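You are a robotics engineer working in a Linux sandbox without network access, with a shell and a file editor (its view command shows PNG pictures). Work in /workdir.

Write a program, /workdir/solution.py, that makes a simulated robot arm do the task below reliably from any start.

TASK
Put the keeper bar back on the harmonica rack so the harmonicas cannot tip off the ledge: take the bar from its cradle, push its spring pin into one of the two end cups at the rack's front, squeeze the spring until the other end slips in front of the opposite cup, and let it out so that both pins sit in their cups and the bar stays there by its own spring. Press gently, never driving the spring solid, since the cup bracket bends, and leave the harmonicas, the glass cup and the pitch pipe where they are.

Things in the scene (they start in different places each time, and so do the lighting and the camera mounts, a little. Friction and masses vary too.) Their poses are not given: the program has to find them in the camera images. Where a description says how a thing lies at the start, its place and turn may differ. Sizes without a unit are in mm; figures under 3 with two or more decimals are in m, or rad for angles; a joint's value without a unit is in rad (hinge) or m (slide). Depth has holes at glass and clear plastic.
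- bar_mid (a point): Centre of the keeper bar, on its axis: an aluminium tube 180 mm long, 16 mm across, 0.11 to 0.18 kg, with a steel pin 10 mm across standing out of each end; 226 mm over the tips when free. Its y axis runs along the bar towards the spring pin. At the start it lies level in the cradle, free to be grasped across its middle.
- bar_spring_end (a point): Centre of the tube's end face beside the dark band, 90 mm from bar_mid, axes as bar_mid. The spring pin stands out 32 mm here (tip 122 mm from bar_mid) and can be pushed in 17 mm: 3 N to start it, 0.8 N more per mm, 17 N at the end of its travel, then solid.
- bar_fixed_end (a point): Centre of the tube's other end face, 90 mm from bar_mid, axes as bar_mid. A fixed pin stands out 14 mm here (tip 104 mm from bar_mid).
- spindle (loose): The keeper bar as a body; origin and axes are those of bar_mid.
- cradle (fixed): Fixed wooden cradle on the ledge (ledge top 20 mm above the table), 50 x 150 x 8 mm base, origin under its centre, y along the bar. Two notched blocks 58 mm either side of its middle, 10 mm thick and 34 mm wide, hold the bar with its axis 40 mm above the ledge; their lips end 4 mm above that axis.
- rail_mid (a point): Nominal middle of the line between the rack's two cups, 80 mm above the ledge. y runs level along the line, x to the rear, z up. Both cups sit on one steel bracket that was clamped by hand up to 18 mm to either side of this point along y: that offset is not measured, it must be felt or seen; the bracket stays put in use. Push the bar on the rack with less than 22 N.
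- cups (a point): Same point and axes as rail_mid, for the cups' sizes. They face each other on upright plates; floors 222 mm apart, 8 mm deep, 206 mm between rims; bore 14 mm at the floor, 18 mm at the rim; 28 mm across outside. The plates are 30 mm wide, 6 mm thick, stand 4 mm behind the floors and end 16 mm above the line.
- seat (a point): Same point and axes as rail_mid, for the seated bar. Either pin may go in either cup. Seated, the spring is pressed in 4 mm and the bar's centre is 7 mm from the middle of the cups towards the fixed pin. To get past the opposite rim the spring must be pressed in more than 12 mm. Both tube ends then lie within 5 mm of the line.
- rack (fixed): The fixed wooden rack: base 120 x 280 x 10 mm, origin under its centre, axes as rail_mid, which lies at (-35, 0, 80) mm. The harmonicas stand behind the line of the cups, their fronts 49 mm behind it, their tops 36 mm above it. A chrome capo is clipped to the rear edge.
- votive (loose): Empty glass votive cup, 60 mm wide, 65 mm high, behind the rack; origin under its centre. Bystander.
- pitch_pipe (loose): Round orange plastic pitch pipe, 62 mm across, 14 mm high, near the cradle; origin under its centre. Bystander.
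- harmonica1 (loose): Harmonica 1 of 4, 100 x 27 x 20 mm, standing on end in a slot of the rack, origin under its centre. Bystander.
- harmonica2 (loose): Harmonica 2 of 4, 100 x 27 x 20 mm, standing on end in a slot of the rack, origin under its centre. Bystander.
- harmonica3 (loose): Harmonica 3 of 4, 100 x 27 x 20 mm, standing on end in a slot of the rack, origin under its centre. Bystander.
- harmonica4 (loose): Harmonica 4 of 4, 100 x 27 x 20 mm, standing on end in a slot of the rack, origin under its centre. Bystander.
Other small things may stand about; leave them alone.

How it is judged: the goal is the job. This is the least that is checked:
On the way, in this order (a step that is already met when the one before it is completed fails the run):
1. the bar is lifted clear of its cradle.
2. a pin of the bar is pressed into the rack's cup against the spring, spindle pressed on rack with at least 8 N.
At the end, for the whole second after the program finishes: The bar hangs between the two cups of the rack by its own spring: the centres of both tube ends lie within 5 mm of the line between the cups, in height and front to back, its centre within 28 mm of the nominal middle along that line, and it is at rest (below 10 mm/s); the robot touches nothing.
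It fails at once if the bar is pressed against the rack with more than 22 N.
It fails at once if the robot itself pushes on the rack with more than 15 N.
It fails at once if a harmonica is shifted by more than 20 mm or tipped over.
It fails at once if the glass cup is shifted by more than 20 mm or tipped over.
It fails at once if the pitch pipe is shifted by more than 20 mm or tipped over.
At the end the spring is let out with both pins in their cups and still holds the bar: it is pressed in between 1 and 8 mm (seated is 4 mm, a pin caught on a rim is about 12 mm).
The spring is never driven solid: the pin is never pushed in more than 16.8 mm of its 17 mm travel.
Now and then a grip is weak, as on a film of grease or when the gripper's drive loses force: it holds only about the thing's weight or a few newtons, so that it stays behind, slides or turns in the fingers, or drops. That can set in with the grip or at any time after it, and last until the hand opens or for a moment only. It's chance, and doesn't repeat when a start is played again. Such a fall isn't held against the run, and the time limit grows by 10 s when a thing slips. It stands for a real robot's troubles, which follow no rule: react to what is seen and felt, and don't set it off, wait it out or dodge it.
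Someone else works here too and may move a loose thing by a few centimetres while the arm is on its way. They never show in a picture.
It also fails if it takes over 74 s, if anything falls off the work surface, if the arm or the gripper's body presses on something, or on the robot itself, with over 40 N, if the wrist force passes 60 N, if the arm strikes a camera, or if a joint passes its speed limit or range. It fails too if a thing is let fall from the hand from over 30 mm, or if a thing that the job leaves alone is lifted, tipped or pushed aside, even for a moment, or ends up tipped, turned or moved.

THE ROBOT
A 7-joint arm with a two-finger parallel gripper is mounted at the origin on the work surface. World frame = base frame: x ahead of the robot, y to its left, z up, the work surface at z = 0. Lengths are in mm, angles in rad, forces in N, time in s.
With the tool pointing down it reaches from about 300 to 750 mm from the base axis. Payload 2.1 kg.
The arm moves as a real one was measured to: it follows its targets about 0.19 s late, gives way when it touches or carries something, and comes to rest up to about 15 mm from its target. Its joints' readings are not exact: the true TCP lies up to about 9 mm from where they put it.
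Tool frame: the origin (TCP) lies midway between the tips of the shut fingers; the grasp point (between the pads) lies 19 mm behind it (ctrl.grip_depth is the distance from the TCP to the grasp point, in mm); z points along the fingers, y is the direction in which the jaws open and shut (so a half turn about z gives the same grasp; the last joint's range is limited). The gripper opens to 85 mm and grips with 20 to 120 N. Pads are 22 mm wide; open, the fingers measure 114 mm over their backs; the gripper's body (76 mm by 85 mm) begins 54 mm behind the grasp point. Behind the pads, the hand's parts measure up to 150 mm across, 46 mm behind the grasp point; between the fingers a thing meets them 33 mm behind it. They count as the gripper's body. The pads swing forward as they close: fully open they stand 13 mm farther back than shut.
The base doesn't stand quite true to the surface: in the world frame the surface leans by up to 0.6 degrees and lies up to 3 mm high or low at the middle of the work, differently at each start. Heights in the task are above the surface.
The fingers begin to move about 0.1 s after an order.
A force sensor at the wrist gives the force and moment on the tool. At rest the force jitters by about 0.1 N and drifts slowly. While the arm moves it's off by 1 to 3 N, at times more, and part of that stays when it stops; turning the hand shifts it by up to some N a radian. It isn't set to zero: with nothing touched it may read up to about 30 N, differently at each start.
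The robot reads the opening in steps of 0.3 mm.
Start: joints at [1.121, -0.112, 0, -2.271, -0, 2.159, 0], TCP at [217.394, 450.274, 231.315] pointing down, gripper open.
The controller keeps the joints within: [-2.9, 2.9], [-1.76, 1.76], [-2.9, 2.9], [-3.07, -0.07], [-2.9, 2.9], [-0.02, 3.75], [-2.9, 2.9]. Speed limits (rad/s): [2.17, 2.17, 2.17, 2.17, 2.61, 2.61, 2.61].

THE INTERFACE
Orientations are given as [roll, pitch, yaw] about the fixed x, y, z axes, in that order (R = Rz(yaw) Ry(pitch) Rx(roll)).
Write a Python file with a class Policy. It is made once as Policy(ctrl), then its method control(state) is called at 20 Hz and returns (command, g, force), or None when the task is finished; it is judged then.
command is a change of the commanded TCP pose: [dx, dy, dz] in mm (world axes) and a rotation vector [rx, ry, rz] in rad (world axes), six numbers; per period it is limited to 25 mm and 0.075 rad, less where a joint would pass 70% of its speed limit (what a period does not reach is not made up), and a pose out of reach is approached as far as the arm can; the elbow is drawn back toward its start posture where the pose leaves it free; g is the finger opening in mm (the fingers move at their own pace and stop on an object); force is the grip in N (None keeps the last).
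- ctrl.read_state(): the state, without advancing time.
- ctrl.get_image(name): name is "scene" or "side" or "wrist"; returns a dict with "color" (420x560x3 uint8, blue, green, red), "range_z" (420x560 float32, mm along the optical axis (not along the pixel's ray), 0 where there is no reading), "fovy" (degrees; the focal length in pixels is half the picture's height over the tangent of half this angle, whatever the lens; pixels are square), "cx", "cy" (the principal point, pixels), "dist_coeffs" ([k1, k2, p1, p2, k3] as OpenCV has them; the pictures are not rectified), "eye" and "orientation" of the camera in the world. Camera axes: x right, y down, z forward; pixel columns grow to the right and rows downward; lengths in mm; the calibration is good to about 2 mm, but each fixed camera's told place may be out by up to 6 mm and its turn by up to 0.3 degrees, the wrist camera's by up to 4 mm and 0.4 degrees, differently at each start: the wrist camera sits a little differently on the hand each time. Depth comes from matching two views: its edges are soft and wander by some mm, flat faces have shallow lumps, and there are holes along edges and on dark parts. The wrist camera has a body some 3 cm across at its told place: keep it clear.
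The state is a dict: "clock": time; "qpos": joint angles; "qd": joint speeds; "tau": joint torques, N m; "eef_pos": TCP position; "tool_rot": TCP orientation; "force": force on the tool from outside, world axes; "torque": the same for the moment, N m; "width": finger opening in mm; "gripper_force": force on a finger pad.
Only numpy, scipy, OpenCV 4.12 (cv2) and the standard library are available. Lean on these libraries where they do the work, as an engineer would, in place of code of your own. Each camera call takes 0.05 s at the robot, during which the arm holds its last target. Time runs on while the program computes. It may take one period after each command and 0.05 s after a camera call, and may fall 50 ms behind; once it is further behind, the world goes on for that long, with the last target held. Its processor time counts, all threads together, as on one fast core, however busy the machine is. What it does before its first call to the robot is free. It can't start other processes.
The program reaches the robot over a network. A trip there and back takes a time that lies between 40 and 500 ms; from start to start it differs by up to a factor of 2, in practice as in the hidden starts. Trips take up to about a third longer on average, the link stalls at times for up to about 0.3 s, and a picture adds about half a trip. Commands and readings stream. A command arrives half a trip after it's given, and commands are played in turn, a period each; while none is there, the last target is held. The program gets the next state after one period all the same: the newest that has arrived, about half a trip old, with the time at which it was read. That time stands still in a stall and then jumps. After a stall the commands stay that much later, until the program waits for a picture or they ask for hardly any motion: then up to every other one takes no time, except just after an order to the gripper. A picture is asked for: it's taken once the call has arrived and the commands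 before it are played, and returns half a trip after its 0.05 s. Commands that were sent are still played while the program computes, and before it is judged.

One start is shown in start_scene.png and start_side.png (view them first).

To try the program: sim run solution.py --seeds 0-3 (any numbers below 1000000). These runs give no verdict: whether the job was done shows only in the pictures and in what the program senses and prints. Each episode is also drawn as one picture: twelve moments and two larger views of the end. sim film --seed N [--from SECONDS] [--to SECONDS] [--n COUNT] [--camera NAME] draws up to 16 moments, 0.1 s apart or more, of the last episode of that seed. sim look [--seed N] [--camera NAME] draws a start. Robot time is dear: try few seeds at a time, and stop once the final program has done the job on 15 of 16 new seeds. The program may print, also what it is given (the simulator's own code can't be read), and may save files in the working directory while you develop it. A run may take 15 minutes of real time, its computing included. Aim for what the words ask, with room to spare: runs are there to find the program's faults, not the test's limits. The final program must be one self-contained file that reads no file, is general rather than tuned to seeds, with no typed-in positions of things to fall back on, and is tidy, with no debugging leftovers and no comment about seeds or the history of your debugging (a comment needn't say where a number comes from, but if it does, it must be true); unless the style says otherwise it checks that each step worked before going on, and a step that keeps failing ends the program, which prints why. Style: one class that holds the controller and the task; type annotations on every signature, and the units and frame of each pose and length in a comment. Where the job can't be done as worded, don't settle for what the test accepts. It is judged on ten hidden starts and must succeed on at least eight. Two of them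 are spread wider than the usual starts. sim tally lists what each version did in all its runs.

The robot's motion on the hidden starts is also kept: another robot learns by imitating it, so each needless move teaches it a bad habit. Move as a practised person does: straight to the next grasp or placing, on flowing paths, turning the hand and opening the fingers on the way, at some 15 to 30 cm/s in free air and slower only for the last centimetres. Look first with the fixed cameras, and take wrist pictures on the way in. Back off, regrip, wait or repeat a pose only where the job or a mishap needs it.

View /workdir/start_scene.png

View /workdir/start_side.png

```bash
cd /workdir; ls -la; sim --help; sim run --help; sim film --help; sim look --help; nproc; python3 -c "import matplotlib; print(matplotlib.__version__)"; python3 -V
```

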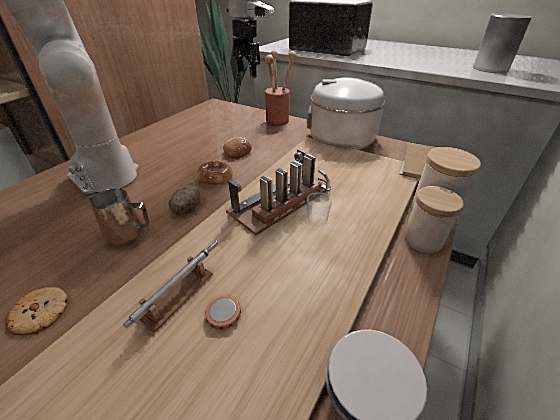

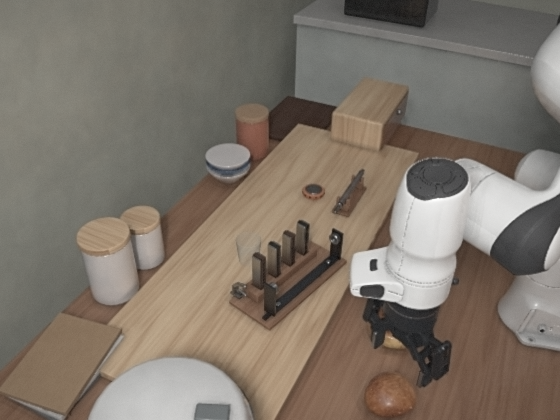

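```text
total 672
drwxr-xr-x  3 agent agent   4096 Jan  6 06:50 .
drwxr-xr-x 23 root  root    4096 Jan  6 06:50 ..
drwxr-xr-x  2 agent agent   4096 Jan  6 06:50 pics
-rw-r--r--  1 agent agent 374005 Jan  1  1970 start_scene.png
-rw-r--r--  1 agent agent 296682 Jan  1  1970 start_side.png
usage: sim [-h] {run,look,film,tally} ...

positional arguments:
  {run,look,film,tally}

options:
  -h, --help            show this help message and exit
usage: sim run [-h] [--seeds SEEDS] [--film] program

positional arguments:
  program

options:
  -h, --help     show this help message and exit
  --seeds SEEDS
  --film
usage: sim film [-h] [--seed SEED] [--from START] [--to STOP] [--n N]
                [--camera CAMERA]

options:
  -h, --help       show this help message and exit
  --seed SEED
  --from START
  --to STOP
  --n N
  --camera CAMERA
usage: sim look [-h] [--seed SEED] [--camera CAMERA]

options:
  -h, --help       show this help message and exit
  --seed SEED
  --camera CAMERA
4
Python 3.13.15
Traceback (most recent call last):
  File "<string>", line 1, in <module>
    import matplotlib; print(matplotlib.__version__)
    ^^^^^^^^^^^^^^^^^
ModuleNotFoundError: No module named 'matplotlib'
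```

```bash
cd /workdir; for s in 1 2 3 4 5 6; do sim look --seed $s; done; ls -la pics; python3 -c "import cv2,scipy,numpy;print(cv2.__version__,scipy.__version__,numpy.__version__)"; sim tally
```

```text
picture: /workdir/pics/look_1.png
picture: /workdir/pics/look_2.png
picture: /workdir/pics/look_3.png
picture: /workdir/pics/look_4.png
picture: /workdir/pics/look_5.png
picture: /workdir/pics/look_6.png
total 2212
drwxr-xr-x 2 agent agent   4096 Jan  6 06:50 .
drwxr-xr-x 3 agent agent   4096 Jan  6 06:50 ..
-rw-r--r-- 1 agent agent 373427 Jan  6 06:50 look_1.png
-rw-r--r-- 1 agent agent 372845 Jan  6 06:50 look_2.png
-rw-r--r-- 1 agent agent 376948 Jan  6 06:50 look_3.png
-rw-r--r-- 1 agent agent 369716 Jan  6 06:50 look_4.png
-rw-r--r-- 1 agent agent 370068 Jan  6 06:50 look_5.png
-rw-r--r-- 1 agent agent 372946 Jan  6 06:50 look_6.png
4.12.0 1.16.1 2.3.5
no runs yet
```

```bash
cd /workdir; python3 -c "
import cv2,numpy as np
I=[cv2.imread(f'pics/look_{i}.png') for i in range(1,7)]
print(I[0].shape)
cv2.imwrite('m.png',np.vstack([np.hstack(I[:3]),np.hstack(I[3:])]))"
cat > cap.py <<'E'
import numpy as np, pickle, time, os
class Policy:
    def __init__(s,ctrl):
        s.c=ctrl
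    def control(s,st):
        d={'st':st}
        for n in ('scene','side','wrist'):
            t=s.c.read_state()['clock']
            d[n]=s.c.get_image(n)
            print(n,t,s.c.read_state()['clock'],{k:v for k,v in d[n].items() if k not in('color','range_z')})
        print(st, [a for a in dir(s.c) if a[0]!='_'])
        os.makedirs('/workdir/data',exist_ok=True)
        k=len(os.listdir('/workdir/data'))
        pickle.dump(d,open(f'/workdir/data/c{k}.pkl','wb'))
        return None
E
sim run cap.py --seeds 0-3; ls data
```

View /workdir/m.png

```text
(420, 560, 3)
seed 0: ran (1.68 s)
  peaks (forces smoothed over 0.04 s; joint_speed as a share of its limit): {'wrist_N': 0.03, 'joint_speed': 0.0}
  printed:
    scene 0.0 0.1 {'fovy': 70.15294109843495, 'cx': 279.36436261697406, 'cy': 209.32312610637672, 'dist_coeffs': array([-0.02289501,  0.        ,  0.        ,  0.        ,  0.        ]), 'eye': array([ 862.71427114, -404.79109392,  543.61952892]), 'orientation': array([-2.30687997, -0.00364487,  0.57820474])}
    side 0.1 0.225 {'fovy': 41.447351670338406, 'cx': 280.49000238270776, 'cy': 210.74368815873834, 'dist_coeffs': array([-0.09558602,  0.        ,  0.        ,  0.        ,  0.        ]), 'eye': array([165.97790894, 983.27838669, 890.21034421]), 'orientation': array([-2.20915369, -0.0134168 , -2.71198999])}
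    wrist 0.225 0.35 {'fovy': 66.77448393012082, 'cx': 289.3641670131801, 'cy': 206.20338680516076, 'dist_coeffs': array([-0.04652443,  0.        ,  0.        ,  0.        ,  0.        ]), 'eye': array([171.05803608, 388.79764397, 371.40670766]), 'orientation': array([ 2.84968434e+00, -2.46230078e-04,  2.69249013e+00])}
    {'clock': 0.0, 'qpos': array([ 1.12097858e+00, -1.10283046e-01,  4.11940485e-05, -2.27305270e+00,
           -1.90813973e-07,  2.15907889e+00,  4.06089180e-05]), 'qd': array([-0.00323161, -0.00188143, -0.00288992, -0.00052328,  0.00143786,
            0.00465046,  0.00045287]), 'tau': array([ -0.07065845, -26.71057631,  -0.1879803 ,  22.7815855 ,
             0.57325831,   2.5481477 ,   0.08229015]), 'eef_pos': array([216.89512333, 449.26187168, 229.62736776]), 'tool_rot': array([3.14158781, 0.00369076, 1.120979  ]), 'force': array([ 3.2443716 ,  5.96734656, -9.97818783]), 'torque': array([ 0.13929027, -0.18836786, -0.06918778]), 'gripper_force': 0.0, 'width': 85.412} ['MotionError', 'get_image', 'grip_depth', 'read_state']
seed 1: ran (1.81 s)
  peaks (forces smoothed over 0.04 s; joint_speed as a share of its limit): {'wrist_N': 0.03, 'joint_speed': 0.0}
  printed:
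    scene 0.0 0.125 {'fovy': 70.15294109843495, 'cx': 279.36436261697406, 'cy': 209.32312610637672, 'dist_coeffs': array([-0.02289501,  0.        ,  0.        ,  0.        ,  0.        ]), 'eye': array([ 869.5772768 , -422.89761697,  502.78872941]), 'orientation': array([-2.24145364e+00, -4.17097697e-05,  5.56803428e-01])}
    side 0.125 0.3 {'fovy': 41.447351670338406, 'cx': 280.49000238270776, 'cy': 210.74368815873834, 'dist_coeffs': array([-0.09558602,  0.        ,  0.        ,  0.        ,  0.        ]), 'eye': array([ 172.82827404, 1003.03896576,  899.32258006]), 'orientation': array([-2.21306627,  0.00964308, -2.74029077])}
    wrist 0.3 0.4583 {'fovy': 66.77448393012082, 'cx': 289.3641670131801, 'cy': 206.20338680516076, 'dist_coeffs': array([-0.04652443,  0.        ,  0.        ,  0.        ,  0.        ]), 'eye': array([171.06538883, 388.80331106, 371.40527464]), 'orientation': array([ 2.84968839e+00, -2.46429649e-04,  2.69249010e+00])}
    {'clock': 0.0, 'qpos': array([ 1.12100450e+00, -1.10226932e-01,  5.05333934e-06, -2.27305332e+00,
            7.08558012e-06,  2.15915065e+00, -1.09408897e-05]), 'qd': array([-0.00272072,  0.0004472 ,  0.00375017,  0.00324133,  0.00229375,
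            0.00248344,  0.00148124]), 'tau': array([ -0.20346189, -26.48352939,  -0.32907428,  22.86570372,
             0.57950163,   2.56879094,   0.0828569 ]), 'eef_pos': array([216.90415879, 449.27313994, 229.60533246]), 'tool_rot': array([-3.14158729,  0.00367574,  1.12101653]), 'force': array([ 0.81450229, -5.88016526, -2.57817267]), 'torque': array([-0.05965993,  0.01698   , -0.07419516]), 'gripper_force': 0.0, 'width': 85.412} ['MotionError', 'get_image', 'grip_depth', 'read_state']
seed 2: ran (1.78 s)
  peaks (forces smoothed over 0.04 s; joint_speed as a share of its limit): {'wrist_N': 0.02, 'joint_speed': 0.0}
  printed:
    scene 0.0 0.2083 {'fovy': 70.15294109843495, 'cx': 279.36436261697406, 'cy': 209.32312610637672, 'dist_coeffs': array([-0.02289501,  0.        ,  0.        ,  0.        ,  0.        ]), 'eye': array([ 880.99497618, -399.26197752,  526.13031775]), 'orientation': array([-2.30810607,  0.0130351 ,  0.59400739])}
    side 0.2083 0.3333 {'fovy': 41.447351670338406, 'cx': 280.49000238270776, 'cy': 210.74368815873834, 'dist_coeffs': array([-0.09558602,  0.        ,  0.        ,  0.        ,  0.        ]), 'eye': array([ 160.04816651, 1000.08955277,  923.73025855]), 'orientation': array([-2.21699856e+00,  1.97995814e-03, -2.71286768e+00])}
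    wrist 0.3333 0.45 {'fovy': 66.77448393012082, 'cx': 289.3641670131801, 'cy': 206.20338680516076, 'dist_coeffs': array([-0.04652443,  0.        ,  0.        ,  0.        ,  0.        ]), 'eye': array([171.07058981, 388.79400888, 371.4120858 ]), 'orientation': array([ 2.84968322e+00, -2.46464943e-04,  2.69248963e+00])}
    {'clock': 0.0, 'qpos': array([ 1.12103947e+00, -1.10266370e-01,  2.18512849e-05, -2.27306135e+00,
           -2.10429386e-05,  2.15916741e+00,  6.61675552e-06]), 'qd': array([ 0.00190873,  0.00162352,  0.00163798, -0.0021398 ,  0.00159582,
            0.00048735,  0.00015978]), 'tau': array([ -0.0380149 , -26.76107313,  -0.15707554,  22.76295215,
             0.57382547,   2.54399775,   0.07761826]), 'eef_pos': array([216.88812003, 449.28683209, 229.62283834]), 'tool_rot': array([3.14157276, 0.00362757, 1.12106624]), 'force': array([-0.24497229, -2.08341018, -8.61392639]), 'torque': array([ 0.08721758,  0.11522103, -0.03168505]), 'gripper_force': 0.0, 'width': 85.412} ['MotionError', 'get_image', 'grip_depth', 'read_state']
seed 3: ran (1.79 s)
  peaks (forces smoothed over 0.04 s; joint_speed as a share of its limit): {'wrist_N': 0.05, 'joint_speed': 0.0}
  printed:
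    scene 0.0 0.125 {'fovy': 70.15294109843495, 'cx': 279.36436261697406, 'cy': 209.32312610637672, 'dist_coeffs': array([-0.02289501,  0.        ,  0.        ,  0.        ,  0.        ]), 'eye': array([ 875.89367024, -412.56681874,  529.58114901]), 'orientation': array([-2.30596305, -0.00558905,  0.58936283])}
    side 0.125 0.2917 {'fovy': 41.447351670338406, 'cx': 280.49000238270776, 'cy': 210.74368815873834, 'dist_coeffs': array([-0.09558602,  0.        ,  0.        ,  0.        ,  0.        ]), 'eye': array([ 136.6285409 , 1009.53735627,  878.74883006]), 'orientation': array([-2.17620681e+00,  8.27590612e-04, -2.72288359e+00])}
    wrist 0.2917 0.4583 {'fovy': 66.77448393012082, 'cx': 289.3641670131801, 'cy': 206.20338680516076, 'dist_coeffs': array([-0.04652443,  0.        ,  0.        ,  0.        ,  0.        ]), 'eye': array([171.06071393, 388.79454211, 371.40937002]), 'orientation': array([ 2.84968403e+00, -2.46314385e-04,  2.69249053e+00])}
    {'clock': 0.0, 'qpos': array([ 1.12101458e+00, -1.10269780e-01, -4.48736191e-06, -2.27306373e+00,
            4.19804570e-05,  2.15913313e+00,  1.47081664e-05]), 'qd': array([ 1.32756628e-04,  2.22163384e-03, -5.90960046e-04, -1.33083350e-03,
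            2.43262406e-05, -1.68291533e-03,  2.50965991e-04]), 'tau': array([  0.20675295, -26.75631633,   0.10714398,  22.75992328,
             0.57577423,   2.54632676,   0.08226139]), 'eef_pos': array([216.89585477, 449.27167567, 229.62048287]), 'tool_rot': array([-3.14155738,  0.00366083,  1.12097211]), 'force': array([2.87478748, 0.12059905, 0.52660324]), 'torque': array([ 0.00260994, -0.04293329, -0.02241389]), 'gripper_force': 0.0, 'width': 85.412} ['MotionError', 'get_image', 'grip_depth', 'read_state']
4 run
c0.pkl
c1.pkl
c2.pkl
c3.pkl
```

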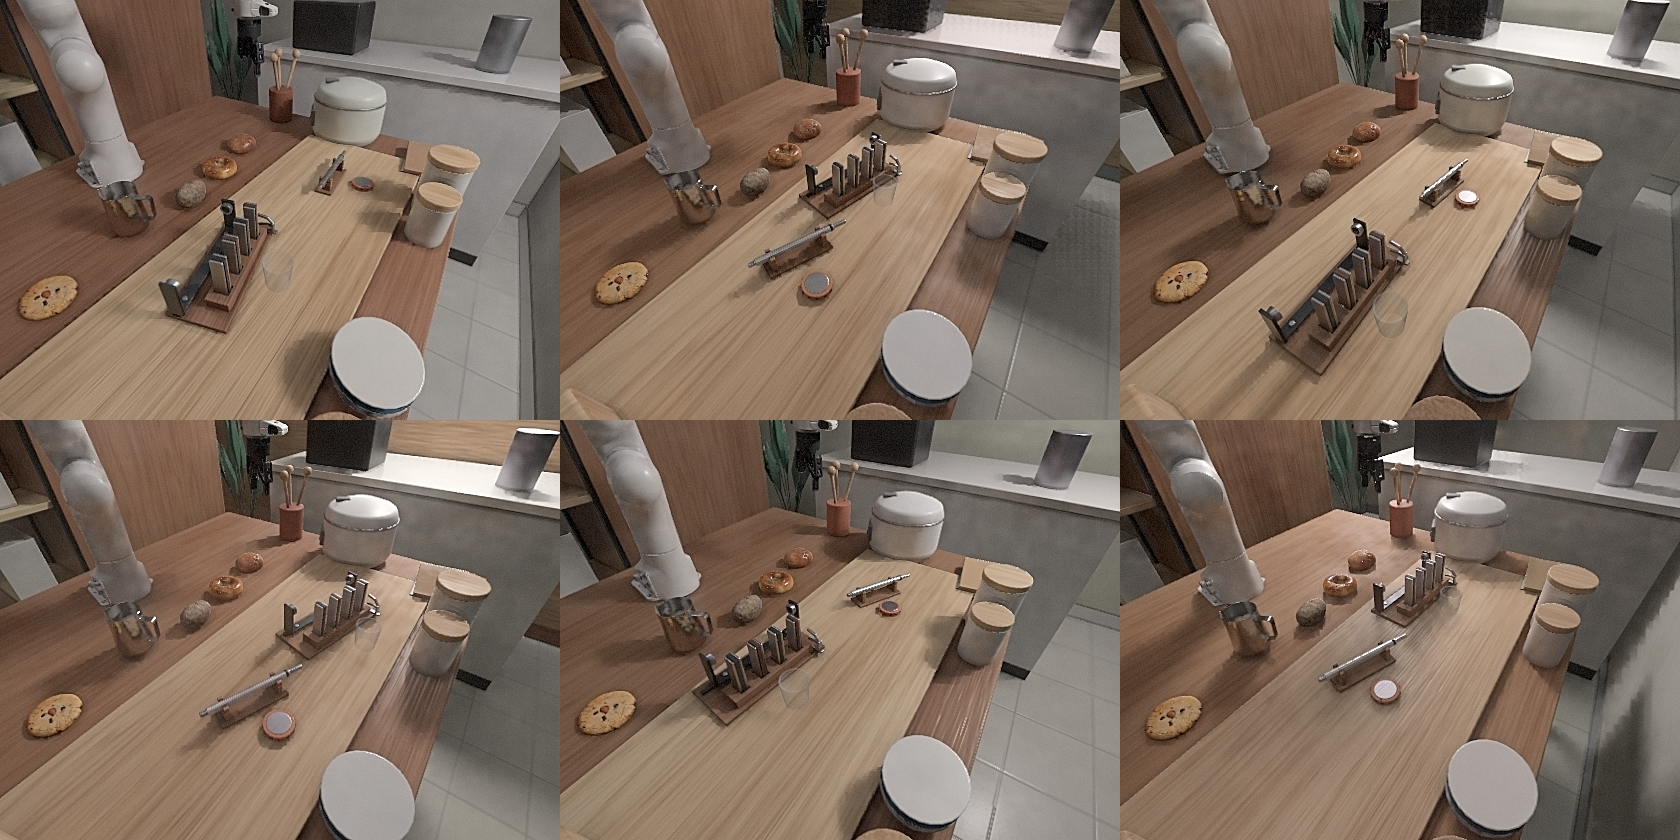

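```bash
cd /workdir; cat > u.py <<'E'
import numpy as np, cv2, pickle
from scipy.spatial.transform import Rotation as Rot
def K(im):
    f=210/np.tan(np.radians(im['fovy'])/2)
    return np.array([[f,0,im['cx']],[0,f,im['cy']],[0,0,1]])
def cloud(im):
    u,v=np.meshgrid(np.arange(560.),np.arange(420.))
    n=cv2.undistortPoints(np.stack([u,v],-1).reshape(-1,1,2),K(im),im['dist_coeffs']).reshape(420,560,2)
    z=im['range_z']
    P=np.dstack([n*z[...,None],z])
    return P@Rot.from_euler('xyz',im['orientation']).as_matrix().T+im['eye'], z>0
def proj(im,P):
    R=Rot.from_euler('xyz',im['orientation']).as_matrix()
    Q=(np.asarray(P,float).reshape(-1,3)-im['eye'])@R
    return cv2.projectPoints(Q,np.zeros(3),np.zeros(3),K(im),im['dist_coeffs'])[0].reshape(-1,2)
def top(P,C=None,x=(250,850),y=(-550,550),r=1.5,zr=(0,150),w=2):
    H=np.zeros((int((x[1]-x[0])/r),int((y[1]-y[0])/r),3),np.uint8)
    m=(P[:,0]>x[0])&(P[:,0]<x[1]-w*r-1)&(P[:,1]>y[0])&(P[:,1]<y[1]-w*r-1)&(P[:,2]<200)
    P=P[m];o=np.argsort(P[:,2]);P=P[o]
    c=cv2.applyColorMap(np.clip((P[:,2]-zr[0])/(zr[1]-zr[0])*255,0,255).astype(np.uint8)[:,None],cv2.COLORMAP_TURBO)[:,0] if C is None else C[m][o]
    i=((P[:,0]-x[0])/r).astype(int);j=((P[:,1]-y[0])/r).astype(int)
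    for a in range(w):
        for b in range(w): H[i+a,j+b]=c
    return H
E
python3 -c "
from u import *
rows=[]
for k in range(4):
    d=pickle.load(open(f'data/c{k}.pkl','rb'))
    r=[]
    for n in('scene','side'):
        P,m=cloud(d[n]); r.append(top(P[m]))
    rows.append(np.hstack(r))
cv2.imwrite('m.png',np.vstack(rows))
d=pickle.load(open(f'data/c1.pkl','rb'))
cv2.imwrite('m2.png',np.vstack([np.hstack([d[n]['color'] for n in ('scene','side','wrist')]),np.hstack([cv2.applyColorMap(np.clip(cloud(d[n])[0][...,2]*1.7,0,255).astype(np.uint8),cv2.COLORMAP_TURBO)*(d[n]['range_z']>0)[...,None] for n in ('scene','side','wrist')])]))
st=d['st'];R=Rot.from_euler('xyz',st['tool_rot']).as_matrix()
print(R.T@(d['wrist']['eye']-st['eef_pos']), R.T@Rot.from_euler('xyz',d['wrist']['orientation']).as_matrix())
"
```

View /workdir/m.png

View /workdir/m2.png

```text
[ -74.90909921  -14.98472029 -141.51507818] [[-7.22986508e-04  9.56636226e-01  2.91284410e-01]
 [-9.99999717e-01 -6.30933718e-04 -4.09950715e-04]
 [-2.08392549e-04 -2.91284624e-01  9.56636412e-01]]
```

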